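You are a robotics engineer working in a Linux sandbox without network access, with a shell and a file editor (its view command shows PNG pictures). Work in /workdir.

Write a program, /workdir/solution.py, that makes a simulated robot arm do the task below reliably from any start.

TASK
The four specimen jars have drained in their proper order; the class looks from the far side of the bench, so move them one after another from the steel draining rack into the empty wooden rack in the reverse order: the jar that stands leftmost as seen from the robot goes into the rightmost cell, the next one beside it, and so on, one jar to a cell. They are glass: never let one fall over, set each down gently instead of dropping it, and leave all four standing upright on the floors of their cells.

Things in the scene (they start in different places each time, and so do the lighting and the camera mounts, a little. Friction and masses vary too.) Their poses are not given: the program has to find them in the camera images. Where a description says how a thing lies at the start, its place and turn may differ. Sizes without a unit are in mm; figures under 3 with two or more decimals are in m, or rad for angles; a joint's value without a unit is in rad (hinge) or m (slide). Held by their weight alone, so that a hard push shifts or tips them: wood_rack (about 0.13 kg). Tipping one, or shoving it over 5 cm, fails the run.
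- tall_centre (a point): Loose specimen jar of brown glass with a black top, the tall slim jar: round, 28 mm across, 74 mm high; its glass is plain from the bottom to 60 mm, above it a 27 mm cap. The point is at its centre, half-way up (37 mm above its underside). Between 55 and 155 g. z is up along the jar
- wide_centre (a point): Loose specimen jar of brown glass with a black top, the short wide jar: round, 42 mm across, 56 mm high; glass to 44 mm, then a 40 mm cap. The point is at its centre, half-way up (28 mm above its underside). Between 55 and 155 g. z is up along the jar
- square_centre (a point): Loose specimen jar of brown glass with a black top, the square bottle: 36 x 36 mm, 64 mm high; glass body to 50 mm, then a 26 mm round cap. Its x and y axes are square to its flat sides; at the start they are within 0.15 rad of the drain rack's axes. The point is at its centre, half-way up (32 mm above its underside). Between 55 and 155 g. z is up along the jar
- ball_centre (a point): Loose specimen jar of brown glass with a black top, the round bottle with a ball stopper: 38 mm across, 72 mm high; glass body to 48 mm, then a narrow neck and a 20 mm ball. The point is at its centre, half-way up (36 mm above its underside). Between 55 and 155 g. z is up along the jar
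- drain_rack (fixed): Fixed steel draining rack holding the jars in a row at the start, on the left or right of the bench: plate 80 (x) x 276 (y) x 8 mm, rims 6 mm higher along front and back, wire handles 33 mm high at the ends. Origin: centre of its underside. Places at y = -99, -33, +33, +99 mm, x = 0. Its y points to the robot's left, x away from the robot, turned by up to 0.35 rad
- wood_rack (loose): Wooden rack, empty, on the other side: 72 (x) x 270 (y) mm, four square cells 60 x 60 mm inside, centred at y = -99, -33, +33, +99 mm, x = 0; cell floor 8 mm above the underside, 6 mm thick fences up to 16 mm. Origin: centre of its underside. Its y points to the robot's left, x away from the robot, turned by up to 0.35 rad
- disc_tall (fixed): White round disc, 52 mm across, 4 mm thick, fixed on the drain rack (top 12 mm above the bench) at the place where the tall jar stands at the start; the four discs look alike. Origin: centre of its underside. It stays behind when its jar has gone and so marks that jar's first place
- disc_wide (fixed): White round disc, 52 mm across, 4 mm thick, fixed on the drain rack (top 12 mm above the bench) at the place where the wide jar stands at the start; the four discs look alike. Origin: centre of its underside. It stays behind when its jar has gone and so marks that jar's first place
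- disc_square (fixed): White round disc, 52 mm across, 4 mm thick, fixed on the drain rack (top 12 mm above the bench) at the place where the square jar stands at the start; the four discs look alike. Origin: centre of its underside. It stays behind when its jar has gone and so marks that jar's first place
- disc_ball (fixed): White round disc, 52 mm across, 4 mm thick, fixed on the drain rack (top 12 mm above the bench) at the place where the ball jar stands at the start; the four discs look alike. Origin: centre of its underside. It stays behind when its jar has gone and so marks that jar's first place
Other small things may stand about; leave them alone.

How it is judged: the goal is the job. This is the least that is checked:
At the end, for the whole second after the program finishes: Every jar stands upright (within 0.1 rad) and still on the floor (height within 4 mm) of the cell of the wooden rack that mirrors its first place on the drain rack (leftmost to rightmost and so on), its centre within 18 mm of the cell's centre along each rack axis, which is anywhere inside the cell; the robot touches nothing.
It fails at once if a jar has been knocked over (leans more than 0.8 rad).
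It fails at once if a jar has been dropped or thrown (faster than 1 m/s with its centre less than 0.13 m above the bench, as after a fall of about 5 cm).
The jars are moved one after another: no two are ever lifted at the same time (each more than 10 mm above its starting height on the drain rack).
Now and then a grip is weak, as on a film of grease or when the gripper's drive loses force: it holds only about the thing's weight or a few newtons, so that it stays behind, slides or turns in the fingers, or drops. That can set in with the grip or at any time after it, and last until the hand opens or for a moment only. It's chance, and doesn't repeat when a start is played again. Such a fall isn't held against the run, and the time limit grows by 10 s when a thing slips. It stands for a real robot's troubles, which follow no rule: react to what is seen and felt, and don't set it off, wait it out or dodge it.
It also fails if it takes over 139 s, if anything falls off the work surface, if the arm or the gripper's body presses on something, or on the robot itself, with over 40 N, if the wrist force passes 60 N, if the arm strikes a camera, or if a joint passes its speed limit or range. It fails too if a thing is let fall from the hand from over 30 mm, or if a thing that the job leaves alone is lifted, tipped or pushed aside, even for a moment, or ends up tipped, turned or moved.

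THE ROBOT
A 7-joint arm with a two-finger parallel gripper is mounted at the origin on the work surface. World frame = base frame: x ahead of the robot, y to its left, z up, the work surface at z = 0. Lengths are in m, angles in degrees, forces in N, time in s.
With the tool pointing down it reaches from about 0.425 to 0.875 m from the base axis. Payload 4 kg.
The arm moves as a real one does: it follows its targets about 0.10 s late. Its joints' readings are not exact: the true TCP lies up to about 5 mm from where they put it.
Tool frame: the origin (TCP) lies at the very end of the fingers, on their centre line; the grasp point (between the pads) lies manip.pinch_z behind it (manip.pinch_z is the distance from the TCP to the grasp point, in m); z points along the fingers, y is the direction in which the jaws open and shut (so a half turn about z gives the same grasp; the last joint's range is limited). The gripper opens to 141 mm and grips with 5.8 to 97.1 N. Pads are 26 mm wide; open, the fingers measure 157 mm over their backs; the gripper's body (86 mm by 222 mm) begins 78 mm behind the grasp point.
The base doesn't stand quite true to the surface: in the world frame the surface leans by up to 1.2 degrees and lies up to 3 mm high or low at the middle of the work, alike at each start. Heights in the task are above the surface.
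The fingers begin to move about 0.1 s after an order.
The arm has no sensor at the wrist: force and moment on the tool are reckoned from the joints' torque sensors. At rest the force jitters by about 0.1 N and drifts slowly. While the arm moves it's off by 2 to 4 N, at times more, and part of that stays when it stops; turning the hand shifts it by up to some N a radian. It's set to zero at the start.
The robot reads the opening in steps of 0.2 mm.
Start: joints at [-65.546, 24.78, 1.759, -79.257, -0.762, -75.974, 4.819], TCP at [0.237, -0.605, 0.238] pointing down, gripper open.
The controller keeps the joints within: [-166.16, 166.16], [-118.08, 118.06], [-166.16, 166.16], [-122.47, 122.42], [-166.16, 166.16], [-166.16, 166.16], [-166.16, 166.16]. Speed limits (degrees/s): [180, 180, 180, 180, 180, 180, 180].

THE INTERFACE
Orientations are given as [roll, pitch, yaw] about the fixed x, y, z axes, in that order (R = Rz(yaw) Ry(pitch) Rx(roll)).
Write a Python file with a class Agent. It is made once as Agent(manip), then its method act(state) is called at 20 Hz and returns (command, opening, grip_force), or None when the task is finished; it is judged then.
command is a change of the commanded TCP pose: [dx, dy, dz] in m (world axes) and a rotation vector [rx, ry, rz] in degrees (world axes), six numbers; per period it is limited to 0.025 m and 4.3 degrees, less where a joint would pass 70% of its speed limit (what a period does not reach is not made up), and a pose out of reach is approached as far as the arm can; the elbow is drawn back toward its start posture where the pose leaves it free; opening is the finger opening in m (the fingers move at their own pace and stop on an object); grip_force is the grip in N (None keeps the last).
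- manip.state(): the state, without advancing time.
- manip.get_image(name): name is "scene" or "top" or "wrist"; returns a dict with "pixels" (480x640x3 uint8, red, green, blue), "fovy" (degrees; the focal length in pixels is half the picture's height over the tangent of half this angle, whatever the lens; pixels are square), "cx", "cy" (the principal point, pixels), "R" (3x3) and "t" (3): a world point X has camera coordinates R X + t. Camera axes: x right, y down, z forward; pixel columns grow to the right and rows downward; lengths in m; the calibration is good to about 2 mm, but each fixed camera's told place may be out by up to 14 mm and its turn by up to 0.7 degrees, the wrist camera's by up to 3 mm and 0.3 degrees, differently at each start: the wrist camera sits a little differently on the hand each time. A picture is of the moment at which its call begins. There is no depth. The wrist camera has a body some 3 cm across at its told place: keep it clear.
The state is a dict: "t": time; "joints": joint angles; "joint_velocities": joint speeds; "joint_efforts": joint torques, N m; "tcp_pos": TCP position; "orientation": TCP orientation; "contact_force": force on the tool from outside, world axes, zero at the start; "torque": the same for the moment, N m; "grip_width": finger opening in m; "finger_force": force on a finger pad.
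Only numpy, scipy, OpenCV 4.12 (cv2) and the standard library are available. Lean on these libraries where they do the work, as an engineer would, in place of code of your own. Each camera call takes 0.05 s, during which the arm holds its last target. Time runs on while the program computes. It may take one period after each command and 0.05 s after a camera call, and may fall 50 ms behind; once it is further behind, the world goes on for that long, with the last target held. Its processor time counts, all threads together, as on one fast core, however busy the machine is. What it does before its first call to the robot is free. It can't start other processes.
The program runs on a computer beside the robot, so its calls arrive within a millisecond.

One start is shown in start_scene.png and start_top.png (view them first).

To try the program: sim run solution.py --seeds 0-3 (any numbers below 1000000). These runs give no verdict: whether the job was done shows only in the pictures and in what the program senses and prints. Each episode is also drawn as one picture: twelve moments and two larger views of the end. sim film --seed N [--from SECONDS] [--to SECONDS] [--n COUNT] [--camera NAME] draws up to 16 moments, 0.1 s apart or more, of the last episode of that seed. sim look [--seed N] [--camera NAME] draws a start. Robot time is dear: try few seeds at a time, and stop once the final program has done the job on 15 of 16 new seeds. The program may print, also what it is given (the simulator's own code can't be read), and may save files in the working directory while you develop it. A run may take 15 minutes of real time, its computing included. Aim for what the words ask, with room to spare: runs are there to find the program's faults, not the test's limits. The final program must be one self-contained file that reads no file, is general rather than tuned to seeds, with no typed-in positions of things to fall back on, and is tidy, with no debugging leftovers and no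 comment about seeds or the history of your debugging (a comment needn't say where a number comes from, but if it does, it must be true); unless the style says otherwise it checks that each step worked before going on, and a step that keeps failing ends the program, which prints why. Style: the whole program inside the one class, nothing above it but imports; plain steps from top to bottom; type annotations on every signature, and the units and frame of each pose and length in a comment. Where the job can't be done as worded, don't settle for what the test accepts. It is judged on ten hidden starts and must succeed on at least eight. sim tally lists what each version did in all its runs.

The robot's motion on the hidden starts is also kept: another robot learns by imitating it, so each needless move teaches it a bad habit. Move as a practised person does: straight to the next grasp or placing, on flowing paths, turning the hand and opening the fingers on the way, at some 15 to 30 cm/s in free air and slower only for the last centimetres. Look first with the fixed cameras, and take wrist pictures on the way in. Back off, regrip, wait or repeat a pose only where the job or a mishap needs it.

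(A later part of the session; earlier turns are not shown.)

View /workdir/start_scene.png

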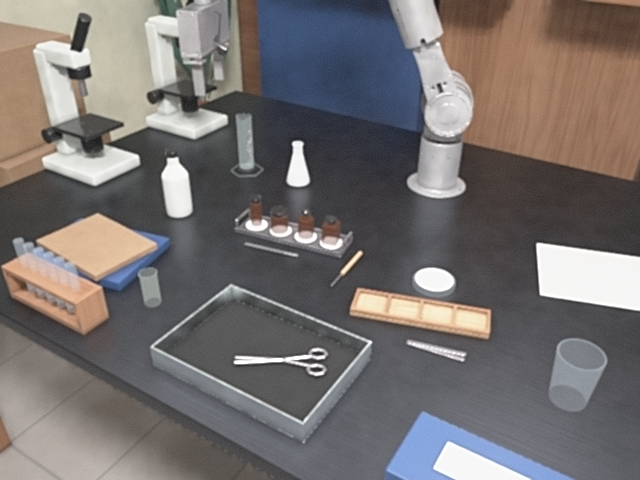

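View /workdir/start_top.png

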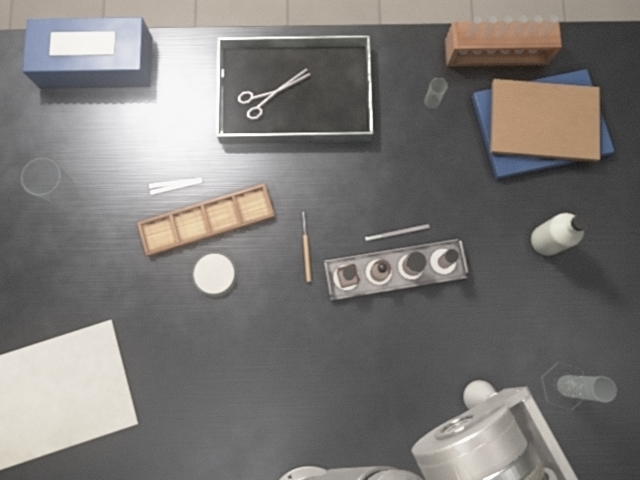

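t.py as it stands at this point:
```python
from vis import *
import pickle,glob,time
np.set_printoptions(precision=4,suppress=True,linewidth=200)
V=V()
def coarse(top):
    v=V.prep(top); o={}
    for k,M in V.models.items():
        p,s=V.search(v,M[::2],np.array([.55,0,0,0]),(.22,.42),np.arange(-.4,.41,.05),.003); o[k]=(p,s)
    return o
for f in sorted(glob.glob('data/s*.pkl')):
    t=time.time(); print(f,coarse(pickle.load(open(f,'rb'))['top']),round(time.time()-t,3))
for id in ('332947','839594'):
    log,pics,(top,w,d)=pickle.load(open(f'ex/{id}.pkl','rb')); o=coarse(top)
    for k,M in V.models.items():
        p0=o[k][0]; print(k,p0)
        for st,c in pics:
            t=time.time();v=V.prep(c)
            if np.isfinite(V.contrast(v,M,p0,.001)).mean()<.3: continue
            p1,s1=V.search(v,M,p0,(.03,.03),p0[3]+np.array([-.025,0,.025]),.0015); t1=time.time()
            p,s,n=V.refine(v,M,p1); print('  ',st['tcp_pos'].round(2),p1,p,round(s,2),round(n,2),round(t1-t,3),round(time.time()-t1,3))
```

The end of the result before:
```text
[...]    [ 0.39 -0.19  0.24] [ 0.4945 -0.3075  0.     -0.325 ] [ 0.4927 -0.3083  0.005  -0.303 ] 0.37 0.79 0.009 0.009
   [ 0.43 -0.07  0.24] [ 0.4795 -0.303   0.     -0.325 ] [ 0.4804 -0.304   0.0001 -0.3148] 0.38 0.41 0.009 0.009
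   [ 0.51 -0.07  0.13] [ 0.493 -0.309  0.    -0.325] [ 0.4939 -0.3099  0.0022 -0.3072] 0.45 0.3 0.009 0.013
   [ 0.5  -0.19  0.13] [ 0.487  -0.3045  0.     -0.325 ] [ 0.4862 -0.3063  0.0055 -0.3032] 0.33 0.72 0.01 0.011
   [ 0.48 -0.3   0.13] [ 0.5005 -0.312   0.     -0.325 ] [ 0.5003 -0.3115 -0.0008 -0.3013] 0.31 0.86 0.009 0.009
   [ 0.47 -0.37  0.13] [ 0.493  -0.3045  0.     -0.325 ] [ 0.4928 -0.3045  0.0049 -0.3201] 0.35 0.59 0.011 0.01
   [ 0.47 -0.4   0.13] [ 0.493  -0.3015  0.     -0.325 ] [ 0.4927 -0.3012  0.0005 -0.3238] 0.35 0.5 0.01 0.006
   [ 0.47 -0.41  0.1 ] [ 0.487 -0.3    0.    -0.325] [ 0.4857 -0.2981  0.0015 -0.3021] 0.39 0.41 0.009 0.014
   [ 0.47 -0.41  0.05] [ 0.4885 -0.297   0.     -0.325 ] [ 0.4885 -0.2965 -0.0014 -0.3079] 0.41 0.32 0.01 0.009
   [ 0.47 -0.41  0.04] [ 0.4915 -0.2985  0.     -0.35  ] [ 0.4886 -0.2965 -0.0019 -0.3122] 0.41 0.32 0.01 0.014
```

```bash
cd /workdir; python3 - <<'E'
s=open('t.py').read()
s=s.replace("o[k]=(p,s)","o[k]=(V.refine(v,M,p,.002)[0],s); X,N=V.edges(v,M,p); q=np.c_[X[:,:2]+N*.01,X[:,2],np.ones(len(X))]@v['P'].T; cv2.fillConvexPoly(v['im'],cv2.convexHull((q[:,:2]/q[:,2:]).astype(np.int32)),(np.nan,np.nan))")
s=s.replace("for id in","ov=[]\nfor id in")
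s+='''
            if k=='wood' and st['tcp_pos'][2]<.135:
                im=cv2.resize(c['pixels'],None,fx=3,fy=3,interpolation=cv2.INTER_CUBIC); X,N=V.edges(v,M,p); q=np.c_[X,np.ones(len(X))]@v['P'].T
                for a,b in zip(q[:,:2]/q[:,2:],np.nan_to_num(V.contrast(v,M,p,.001))): cv2.circle(im,tuple(((a+.5)*3-.5).round().astype(int).tolist()),2,(255*(1-b),255*b,255*(1-b)),-1)
                ov.append(im[:1080,760:1280])
cv2.imwrite('a.png',np.hstack([ov[1],ov[3],ov[6],ov[-1]])[...,::-1])
'''
open('t.py','w').write(s)
E
python3 t.py | cut -c1-170
```

View /workdir/a.png

```text
data/s021752.pkl {'wood': (array([ 0.571 ,  0.2491, -0.0004,  0.2917]), 0.7344451605104932), 'drain': (array([ 0.5747, -0.1578,  0.0019,  0.1931]), 0.576259943155142)} 0.
data/s060388.pkl {'wood': (array([ 0.4526, -0.2414,  0.0061,  0.1538]), 0.6195335762173522), 'drain': (array([ 0.4326,  0.2602,  0.0002, -0.347 ]), 0.5538373727064866)} 0
data/s090376.pkl {'wood': (array([ 0.598 , -0.2432,  0.0029, -0.1055]), 0.5583975922827628), 'drain': (array([ 0.4993,  0.1966, -0.0016, -0.077 ]), 0.5837684044471154)} 0
data/s210453.pkl {'wood': (array([ 0.5126, -0.2255,  0.0031,  0.2385]), 0.5960768905340457), 'drain': (array([ 0.6127,  0.2307, -0.0017, -0.2479]), 0.6057411340566782)} 0
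data/s332947.pkl {'wood': (array([ 0.3955,  0.1725,  0.0009, -0.2756]), 0.7069925794414446), 'drain': (array([ 0.4484, -0.1145,  0.0012, -0.2299]), 0.4453152876633864)} 0
data/s350687.pkl {'wood': (array([ 0.5512, -0.1982,  0.004 , -0.1012]), 0.6965786055022595), 'drain': (array([ 0.569 ,  0.2158, -0.0008, -0.3143]), 0.4288023801950308)} 0
data/s354159.pkl {'wood': (array([ 0.5199,  0.2405,  0.0011, -0.0622]), 0.7324123756558287), 'drain': (array([ 0.4969, -0.1874, -0.0011,  0.3154]), 0.5064916243919959)} 0
data/s482676.pkl {'wood': (array([ 0.5672, -0.2444,  0.0053, -0.2478]), 0.7152558869006587), 'drain': (array([ 0.4224,  0.2564, -0.0017, -0.3243]), 0.5331184313847468)} 0
data/s504397.pkl {'wood': (array([ 0.6453,  0.2579,  0.0018, -0.3455]), 0.6663456337124694), 'drain': (array([ 0.5099, -0.2885,  0.0018, -0.1675]), 0.47681841483482945)} 
data/s537145.pkl {'wood': (array([ 0.4762,  0.2627, -0.0017, -0.3248]), 0.7235393150179994), 'drain': (array([ 0.5298, -0.1821, -0.0009, -0.1558]), 0.6244219266451322)} 0
data/s570252.pkl {'wood': (array([ 0.578 , -0.1984,  0.0027, -0.2337]), 0.5880533480176738), 'drain': (array([ 0.4986,  0.2041, -0.0037, -0.3024]), 0.6081297214214618)} 0
data/s646278.pkl {'wood': (array([ 0.5533,  0.1414, -0.0014,  0.2342]), 0.6903286354214537), 'drain': (array([ 0.4315, -0.1676,  0.0034, -0.1826]), 0.5931895329402044)} 0
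data/s648798.pkl {'wood': (array([0.5265, 0.3095, 0.0013, 0.1641]), 0.6881937513164446), 'drain': (array([ 0.5358, -0.1234, -0.0005,  0.266 ]), 0.4258757004371056)} 0.077
data/s839594.pkl {'wood': (array([ 0.4943, -0.3122,  0.0064, -0.3082]), 0.6459593679390702), 'drain': (array([ 0.5344,  0.2233, -0.0009, -0.2893]), 0.46168195284329927)} 
data/s884778.pkl {'wood': (array([ 0.5673,  0.0863,  0.0006, -0.2332]), 0.7531305200913373), 'drain': (array([ 0.5587, -0.3243,  0.0039,  0.0643]), 0.5854671184833233)} 0
data/s941721.pkl {'wood': (array([ 0.5314, -0.2938,  0.0063, -0.0863]), 0.6718447816138174), 'drain': (array([0.4425, 0.1376, 0.0021, 0.1986]), 0.5864401597243089)} 0.078
wood [ 0.3955  0.1725  0.0009 -0.2756]
   [ 0.46 -0.04  0.24] [ 0.397   0.1605  0.0009 -0.2506] [ 0.3971  0.1606  0.0011 -0.2543] 0.3 0.41 0.011 0.007
   [ 0.47 -0.02  0.24] [ 0.4     0.1605  0.0009 -0.2756] [ 0.3982  0.1624  0.0016 -0.2548] 0.25 0.5 0.013 0.014
   [ 0.47 -0.02  0.23] [ 0.397   0.1605  0.0009 -0.2506] [ 0.397   0.1619  0.0002 -0.2522] 0.26 0.5 0.014 0.007
   [ 0.47 -0.02  0.18] [ 0.4     0.1605  0.0009 -0.2756] [ 0.3995  0.1599  0.0035 -0.2687] 0.3 0.4 0.013 0.011
   [0.44 0.01 0.12] [ 0.397   0.162   0.0009 -0.2506] [ 0.3974  0.1615  0.0019 -0.2534] 0.36 0.38 0.013 0.01
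Traceback (most recent call last):
  File "/workdir/t.py", line 25, in <module>
    for a,b in zip(q[:,:2]/q[:,2:],np.nan_to_num(V.contrast(v,M,p,.001))): cv2.circle(im,tuple(((a+.5)*3-.5).round().astype(int).tolist()),2,(255*(1-b),255*b,255*(1-b)),-1)
                                                                           ~~~~~~~~~~^^^^^^^^^^^^^^^^^^^^^^^^^^^^^^^^^^^^^^^^^^^^^^^^^^^^^^^^^^^^^^^^^^^^^^^^^^^^^^^^^^^^^^^
cv2.error: OpenCV(4.12.0) :-1: error: (-5:Bad argument) in function 'circle'
> Overload resolution failed:
>  - Scalar value for argument 'color' is not numeric
>  - Scalar value for argument 'color' is not numeric
```

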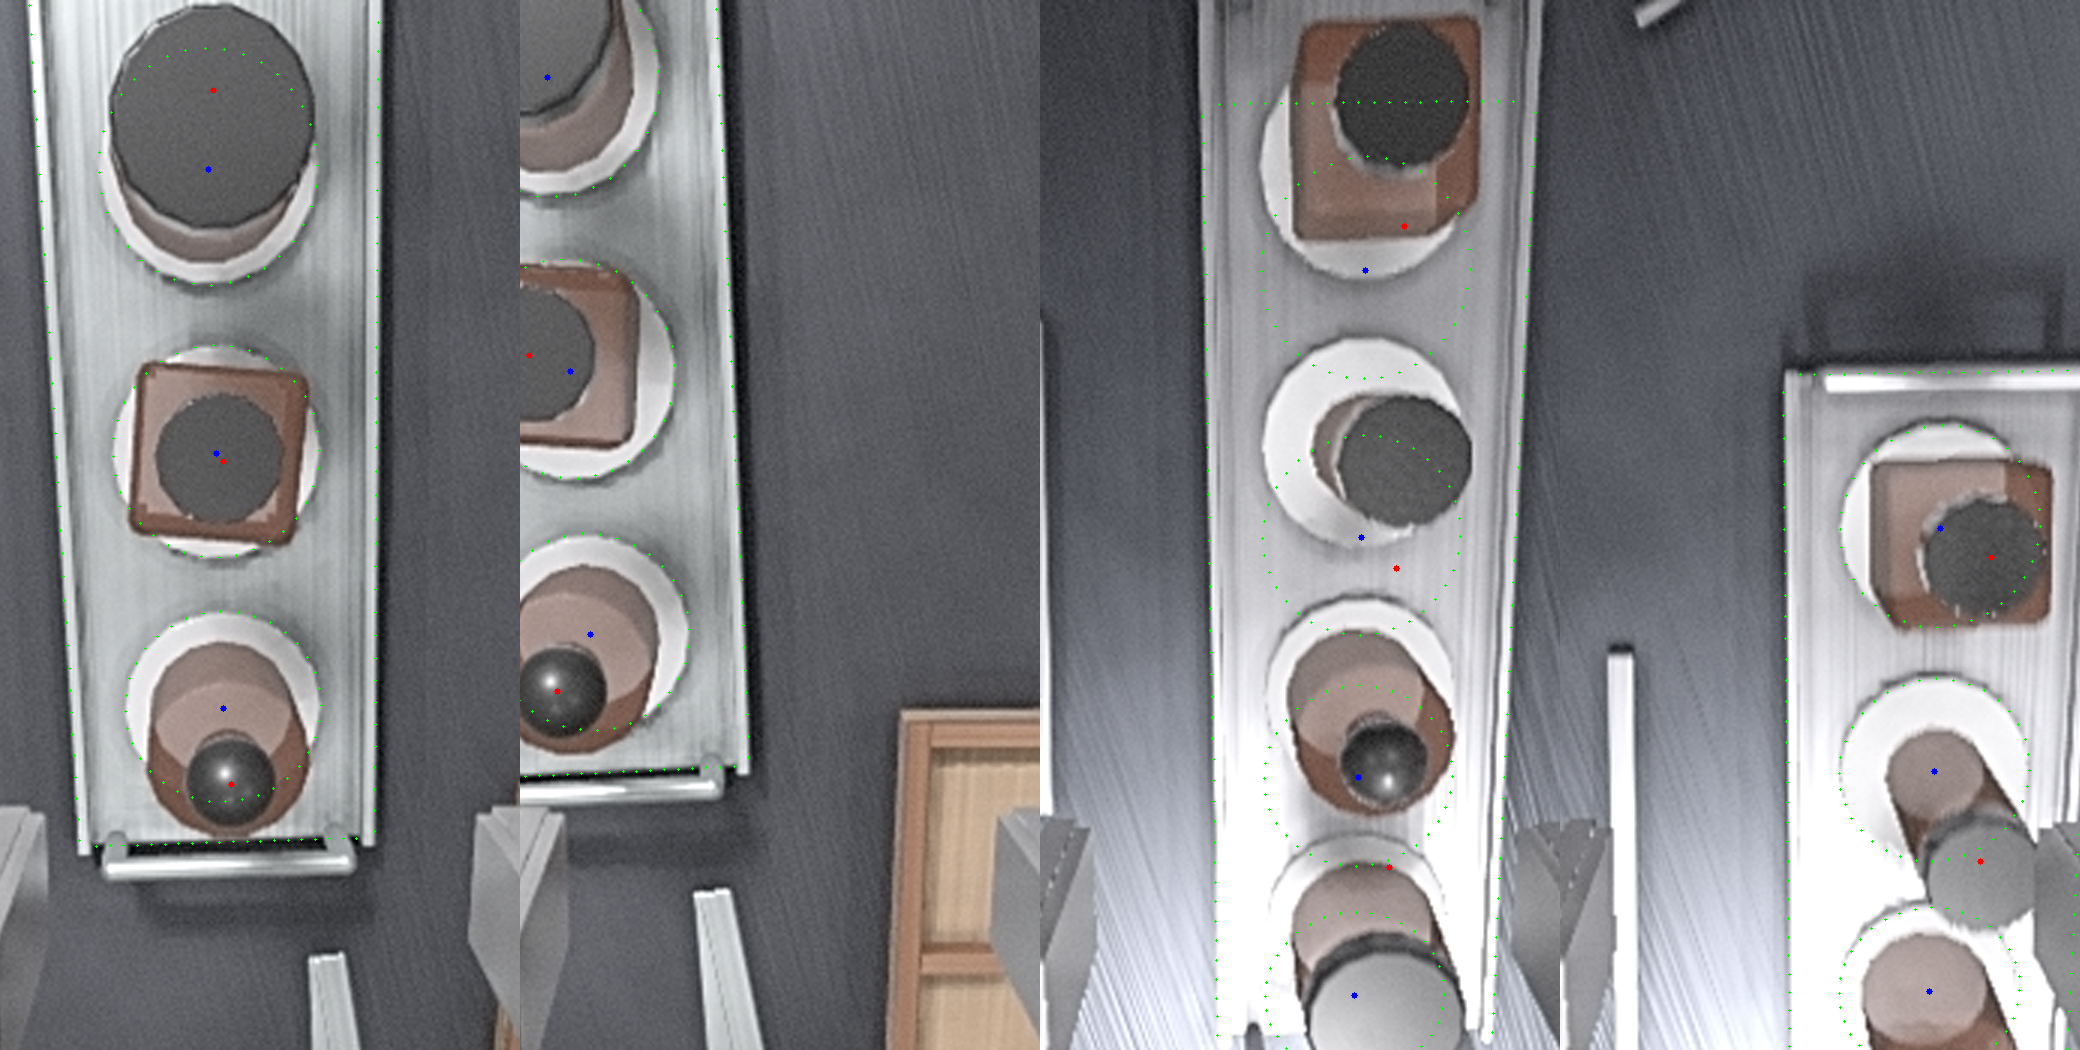

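```bash
cd /workdir; sed -i 's/(255\*(1-b),255\*b,255\*(1-b))/(int(255*(1-b)),int(255*b),int(255*(1-b)))/' t.py; python3 t.py | tail -n +17| cut -c1-170
```

View /workdir/a.png

```text
wood [ 0.3955  0.1725  0.0009 -0.2756]
   [ 0.46 -0.04  0.24] [ 0.397   0.1605  0.0009 -0.2506] [ 0.3971  0.1606  0.0011 -0.2543] 0.3 0.41 0.012 0.008
   [ 0.47 -0.02  0.24] [ 0.4     0.1605  0.0009 -0.2756] [ 0.3982  0.1624  0.0016 -0.2548] 0.25 0.5 0.011 0.015
   [ 0.47 -0.02  0.23] [ 0.397   0.1605  0.0009 -0.2506] [ 0.397   0.1619  0.0002 -0.2522] 0.26 0.5 0.011 0.007
   [ 0.47 -0.02  0.18] [ 0.4     0.1605  0.0009 -0.2756] [ 0.3995  0.1599  0.0035 -0.2687] 0.3 0.4 0.01 0.011
   [0.44 0.01 0.12] [ 0.397   0.162   0.0009 -0.2506] [ 0.3974  0.1615  0.0019 -0.2534] 0.36 0.38 0.011 0.011
   [0.37 0.07 0.13] [ 0.397   0.159   0.0009 -0.2506] [ 0.3977  0.1599 -0.0001 -0.2611] 0.39 0.51 0.012 0.01
   [0.37 0.07 0.1 ] [ 0.3985  0.1635  0.0009 -0.2506] [ 0.3982  0.1632  0.0031 -0.2576] 0.49 0.43 0.012 0.009
   [0.37 0.07 0.05] [ 0.397   0.1635  0.0009 -0.2506] [ 0.3985  0.1634  0.0006 -0.2593] 0.49 0.37 0.012 0.011
   [0.37 0.07 0.05] [ 0.397   0.1635  0.0009 -0.2506] [ 0.3989  0.1639  0.0006 -0.2632] 0.52 0.37 0.011 0.01
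drain [ 0.4484 -0.1145  0.0012 -0.2299]
   [ 0.35 -0.32  0.24] [ 0.4514 -0.122   0.0012 -0.2299] [ 0.4504 -0.1231  0.0038 -0.2221] 0.5 0.39 0.009 0.007
   [ 0.4  -0.21  0.24] [ 0.4499 -0.1235  0.0012 -0.2049] [ 0.4506 -0.1251  0.0053 -0.2183] 0.5 0.75 0.01 0.009
   [ 0.43 -0.11  0.24] [ 0.4514 -0.125   0.0012 -0.2299] [ 0.4514 -0.1252  0.0031 -0.2176] 0.56 1.0 0.01 0.006
   [ 0.46 -0.04  0.24] [ 0.4514 -0.1265  0.0012 -0.2299] [ 0.4516 -0.1261  0.005  -0.2181] 0.6 0.93 0.009 0.006
   [ 0.47 -0.02  0.24] [ 0.4514 -0.1265  0.0012 -0.2299] [ 0.4517 -0.1261  0.0037 -0.2189] 0.59 0.85 0.012 0.007
   [ 0.47 -0.02  0.23] [ 0.4514 -0.125   0.0012 -0.2299] [ 0.4517 -0.126   0.0041 -0.219 ] 0.6 0.82 0.011 0.006
   [ 0.47 -0.02  0.18] [ 0.4514 -0.125   0.0012 -0.2299] [ 0.4518 -0.1253  0.0047 -0.218 ] 0.65 0.78 0.01 0.007
   [ 0.47 -0.02  0.13] [ 0.4514 -0.125   0.0012 -0.2299] [ 0.4519 -0.1245  0.0037 -0.2165] 0.66 0.72 0.01 0.008
   [ 0.47 -0.02  0.12] [ 0.4514 -0.1235  0.0012 -0.2299] [ 0.452  -0.1244  0.0041 -0.2175] 0.65 0.72 0.011 0.008
   [0.44 0.01 0.12] [ 0.4544 -0.125   0.0012 -0.2049] [ 0.4526 -0.1242  0.0061 -0.2144] 0.62 0.65 0.009 0.007
   [0.37 0.07 0.13] [ 0.4574 -0.1235  0.0012 -0.2049] [ 0.4544 -0.1226  0.007  -0.2107] 0.51 0.5 0.01 0.013
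   [0.37 0.07 0.1 ] [ 0.4559 -0.1235  0.0012 -0.2049] [ 0.4537 -0.1227  0.007  -0.2063] 0.52 0.5 0.01 0.009
   [0.37 0.07 0.05] [ 0.4559 -0.1235  0.0012 -0.2049] [ 0.4542 -0.1224  0.0023 -0.2095] 0.59 0.45 0.011 0.008
   [0.37 0.07 0.05] [ 0.4559 -0.1235  0.0012 -0.2049] [ 0.4542 -0.1225  0.0025 -0.2073] 0.6 0.45 0.01 0.009
wood [ 0.4943 -0.3122  0.0064 -0.3082]
   [ 0.24 -0.6   0.24] [ 0.4808 -0.3122  0.0064 -0.2832] [ 0.483  -0.3111  0.0049 -0.296 ] 0.53 0.41 0.01 0.015
   [ 0.25 -0.56  0.24] [ 0.4838 -0.3122  0.0064 -0.3082] [ 0.4843 -0.3105  0.0032 -0.2987] 0.53 0.53 0.009 0.011
   [ 0.28 -0.49  0.24] [ 0.4853 -0.3092  0.0064 -0.3082] [ 0.485  -0.311   0.0033 -0.2989] 0.52 0.68 0.009 0.011
   [ 0.31 -0.4   0.24] [ 0.4853 -0.3122  0.0064 -0.3082] [ 0.486  -0.3117  0.0037 -0.2989] 0.53 0.92 0.009 0.007
   [ 0.35 -0.3   0.24] [ 0.4853 -0.3122  0.0064 -0.3082] [ 0.4864 -0.3128  0.0065 -0.299 ] 0.55 1.0 0.009 0.01
   [ 0.39 -0.19  0.24] [ 0.4868 -0.3122  0.0064 -0.3082] [ 0.487  -0.3128  0.01   -0.3001] 0.54 0.79 0.009 0.007
   [ 0.43 -0.07  0.24] [ 0.4883 -0.3122  0.0064 -0.3082] [ 0.489  -0.312   0.0084 -0.2988] 0.51 0.38 0.009 0.009
   [ 0.5  -0.19  0.13] [ 0.4883 -0.3122  0.0064 -0.3082] [ 0.4879 -0.3137  0.0088 -0.304 ] 0.57 0.65 0.009 0.009
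   [ 0.48 -0.3   0.13] [ 0.4868 -0.3137  0.0064 -0.3082] [ 0.4868 -0.3136  0.0103 -0.3046] 0.57 0.85 0.01 0.008
   [ 0.47 -0.37  0.13] [ 0.4868 -0.3107  0.0064 -0.3082] [ 0.486  -0.3123  0.0074 -0.3069] 0.58 0.62 0.012 0.011
   [ 0.47 -0.4   0.13] [ 0.4853 -0.3107  0.0064 -0.2832] [ 0.4856 -0.3111  0.0049 -0.3084] 0.58 0.5 0.009 0.01
   [ 0.47 -0.41  0.1 ] [ 0.4853 -0.3092  0.0064 -0.2832] [ 0.486  -0.3117  0.0082 -0.3092] 0.62 0.43 0.009 0.009
   [ 0.47 -0.41  0.05] [ 0.4868 -0.3107  0.0064 -0.3082] [ 0.4864 -0.3106  0.0098 -0.3041] 0.59 0.37 0.009 0.008
   [ 0.47 -0.41  0.04] [ 0.4868 -0.3107  0.0064 -0.3082] [ 0.4863 -0.311   0.0068 -0.3013] 0.58 0.37 0.008 0.008
drain [ 0.5344  0.2233 -0.0009 -0.2893]
   [0.46 0.05 0.24] [ 0.5209  0.2248 -0.0009 -0.2893] [ 0.5214  0.2241  0.0005 -0.288 ] 0.42 0.43 0.008 0.007
   [0.5  0.14 0.24] [ 0.5224  0.2248 -0.0009 -0.2893] [ 0.5213  0.2238  0.0001 -0.2831] 0.46 0.77 0.009 0.006
   [0.53 0.23 0.24] [ 0.5224  0.2248 -0.0009 -0.2893] [ 0.5217  0.2234  0.0038 -0.2836] 0.51 1.0 0.009 0.009
   [0.55 0.28 0.24] [ 0.5224  0.2248 -0.0009 -0.2893] [ 0.5218  0.2242 -0.0013 -0.2823] 0.61 1.0 0.008 0.009
   [0.56 0.31 0.24] [ 0.5209  0.2233 -0.0009 -0.2893] [ 0.5214  0.2233 -0.0023 -0.2809] 0.7 0.86 0.009 0.007
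   [0.56 0.32 0.24] [ 0.5209  0.2233 -0.0009 -0.2893] [ 0.5214  0.2231 -0.0029 -0.28  ] 0.69 0.85 0.01 0.007
   [0.57 0.32 0.23] [ 0.5209  0.2233 -0.0009 -0.2893] [ 0.5215  0.2231 -0.003  -0.2802] 0.69 0.83 0.009 0.006
   [0.56 0.32 0.18] [ 0.5209  0.2233 -0.0009 -0.2893] [ 0.5215  0.2236 -0.0017 -0.2815] 0.7 0.79 0.009 0.007
   [0.56 0.32 0.13] [ 0.5209  0.2248 -0.0009 -0.2893] [ 0.5217  0.2241  0.0002 -0.2826] 0.67 0.73 0.009 0.008
   [0.56 0.32 0.12] [ 0.5209  0.2248 -0.0009 -0.2893] [ 0.5217  0.2242  0.0001 -0.2851] 0.66 0.73 0.01 0.006
   [0.56 0.31 0.12] [ 0.5209  0.2233 -0.0009 -0.2893] [ 0.5217  0.2238  0.0009 -0.2793] 0.64 0.77 0.009 0.007
   [0.55 0.25 0.13] [ 0.5209  0.2233 -0.0009 -0.2893] [ 0.5215  0.2231 -0.0003 -0.281 ] 0.54 0.88 0.01 0.011
   [0.54 0.17 0.13] [ 0.5209  0.2233 -0.0009 -0.2893] [ 0.5208  0.2225  0.0003 -0.2798] 0.51 0.66 0.009 0.006
```

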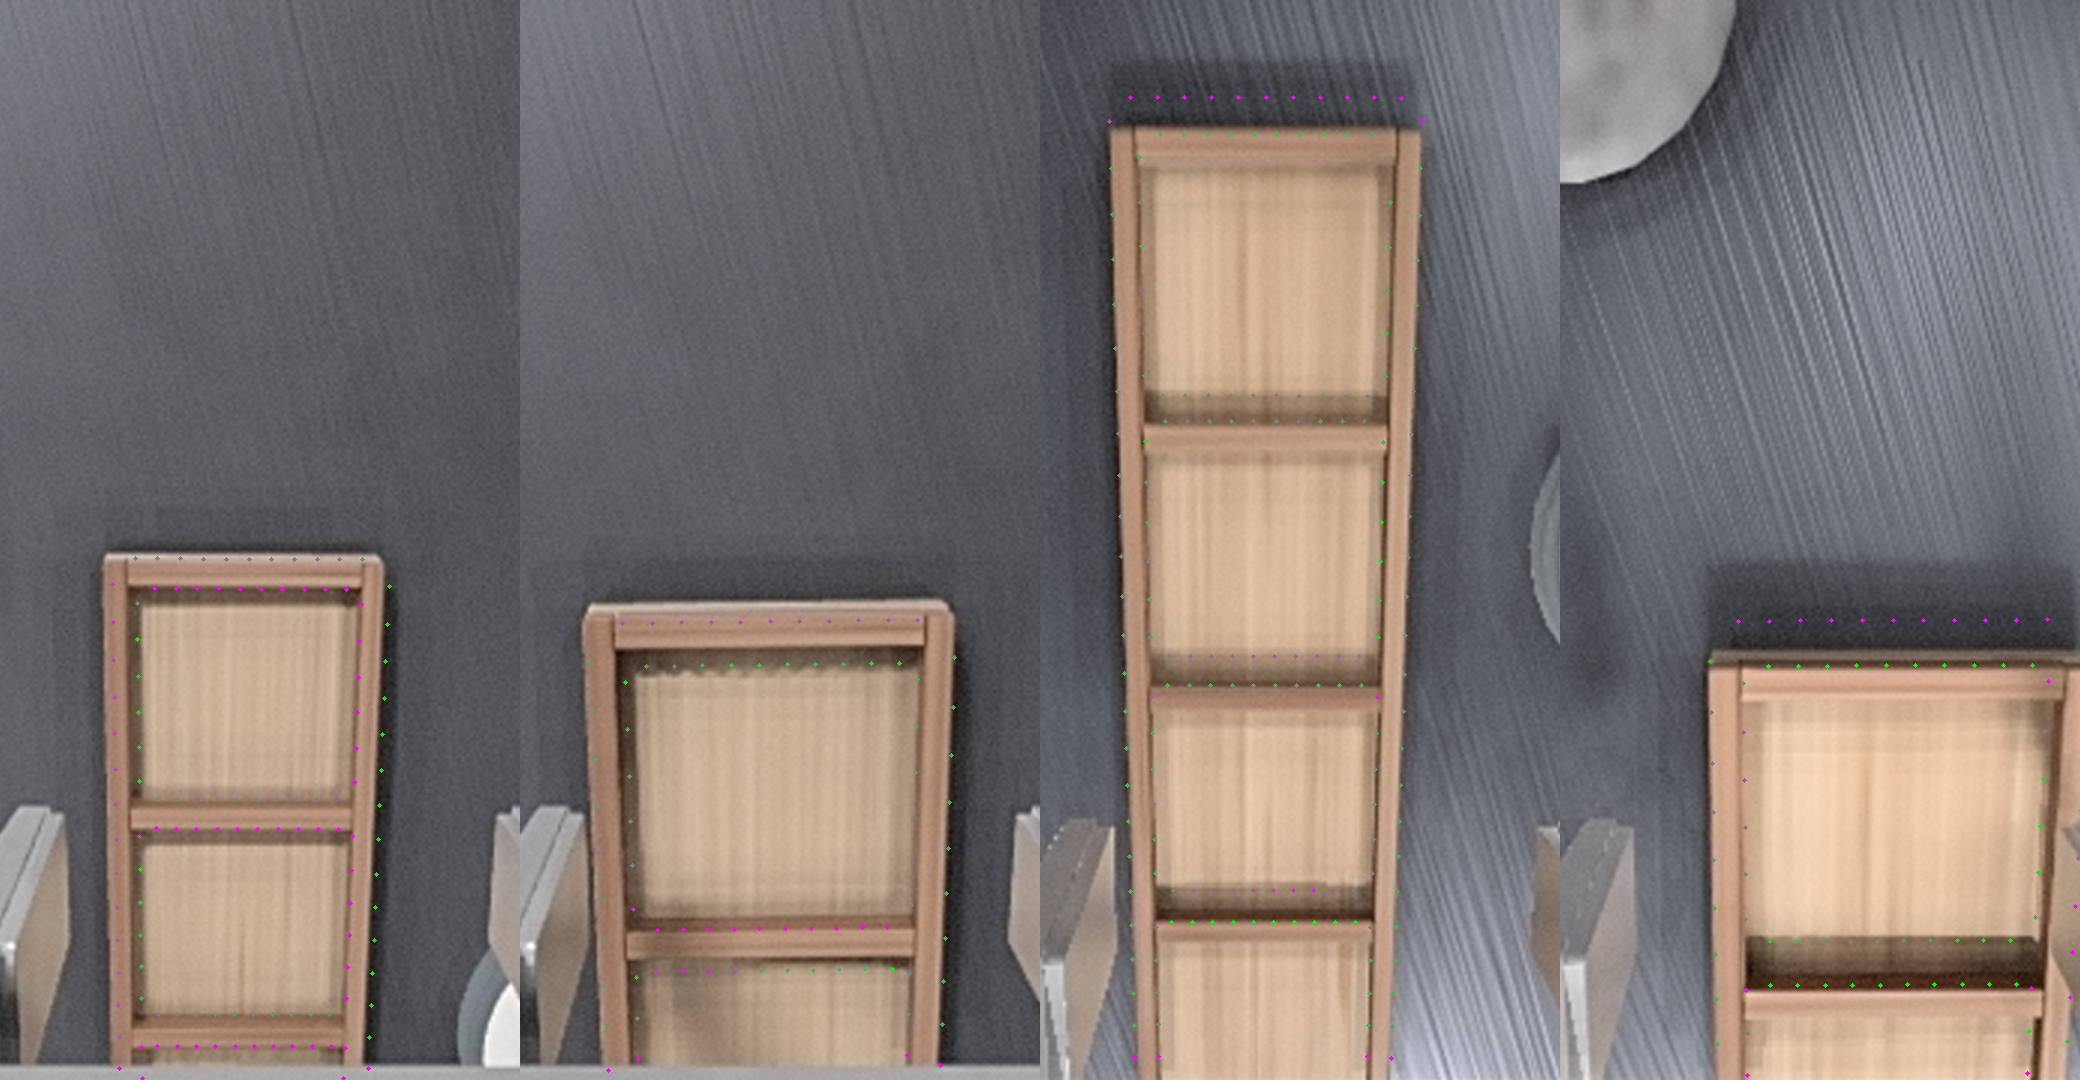

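```bash
cd /workdir; cat > t2.py <<'E'
import pickle,numpy as np,cv2
rows=[]
for id,i in (('332947',-3),('839594',-7),('839594',-1)):
    log,pics,_=pickle.load(open(f'ex/{id}.pkl','rb')); im=pics[i][1]['pixels'][:360,250:450]
    r,g,b=cv2.split(cv2.GaussianBlur(im,(0,0),.7).astype(np.float32)); l=(r+g+b)/3+20
    ch=[(r-b)*2+60,(r-g)/l*500+60,(r-b)/l*300+60,(r-2*g+b)/l*900+100]
    rows.append(np.hstack([im[...,::-1]]+[cv2.cvtColor(np.clip(c,0,255).astype(np.uint8),8) for c in ch]))
cv2.imwrite('a.png',cv2.resize(np.vstack(rows),None,fx=1.6,fy=1.6))
E
python3 t2.py
```

View /workdir/a.png

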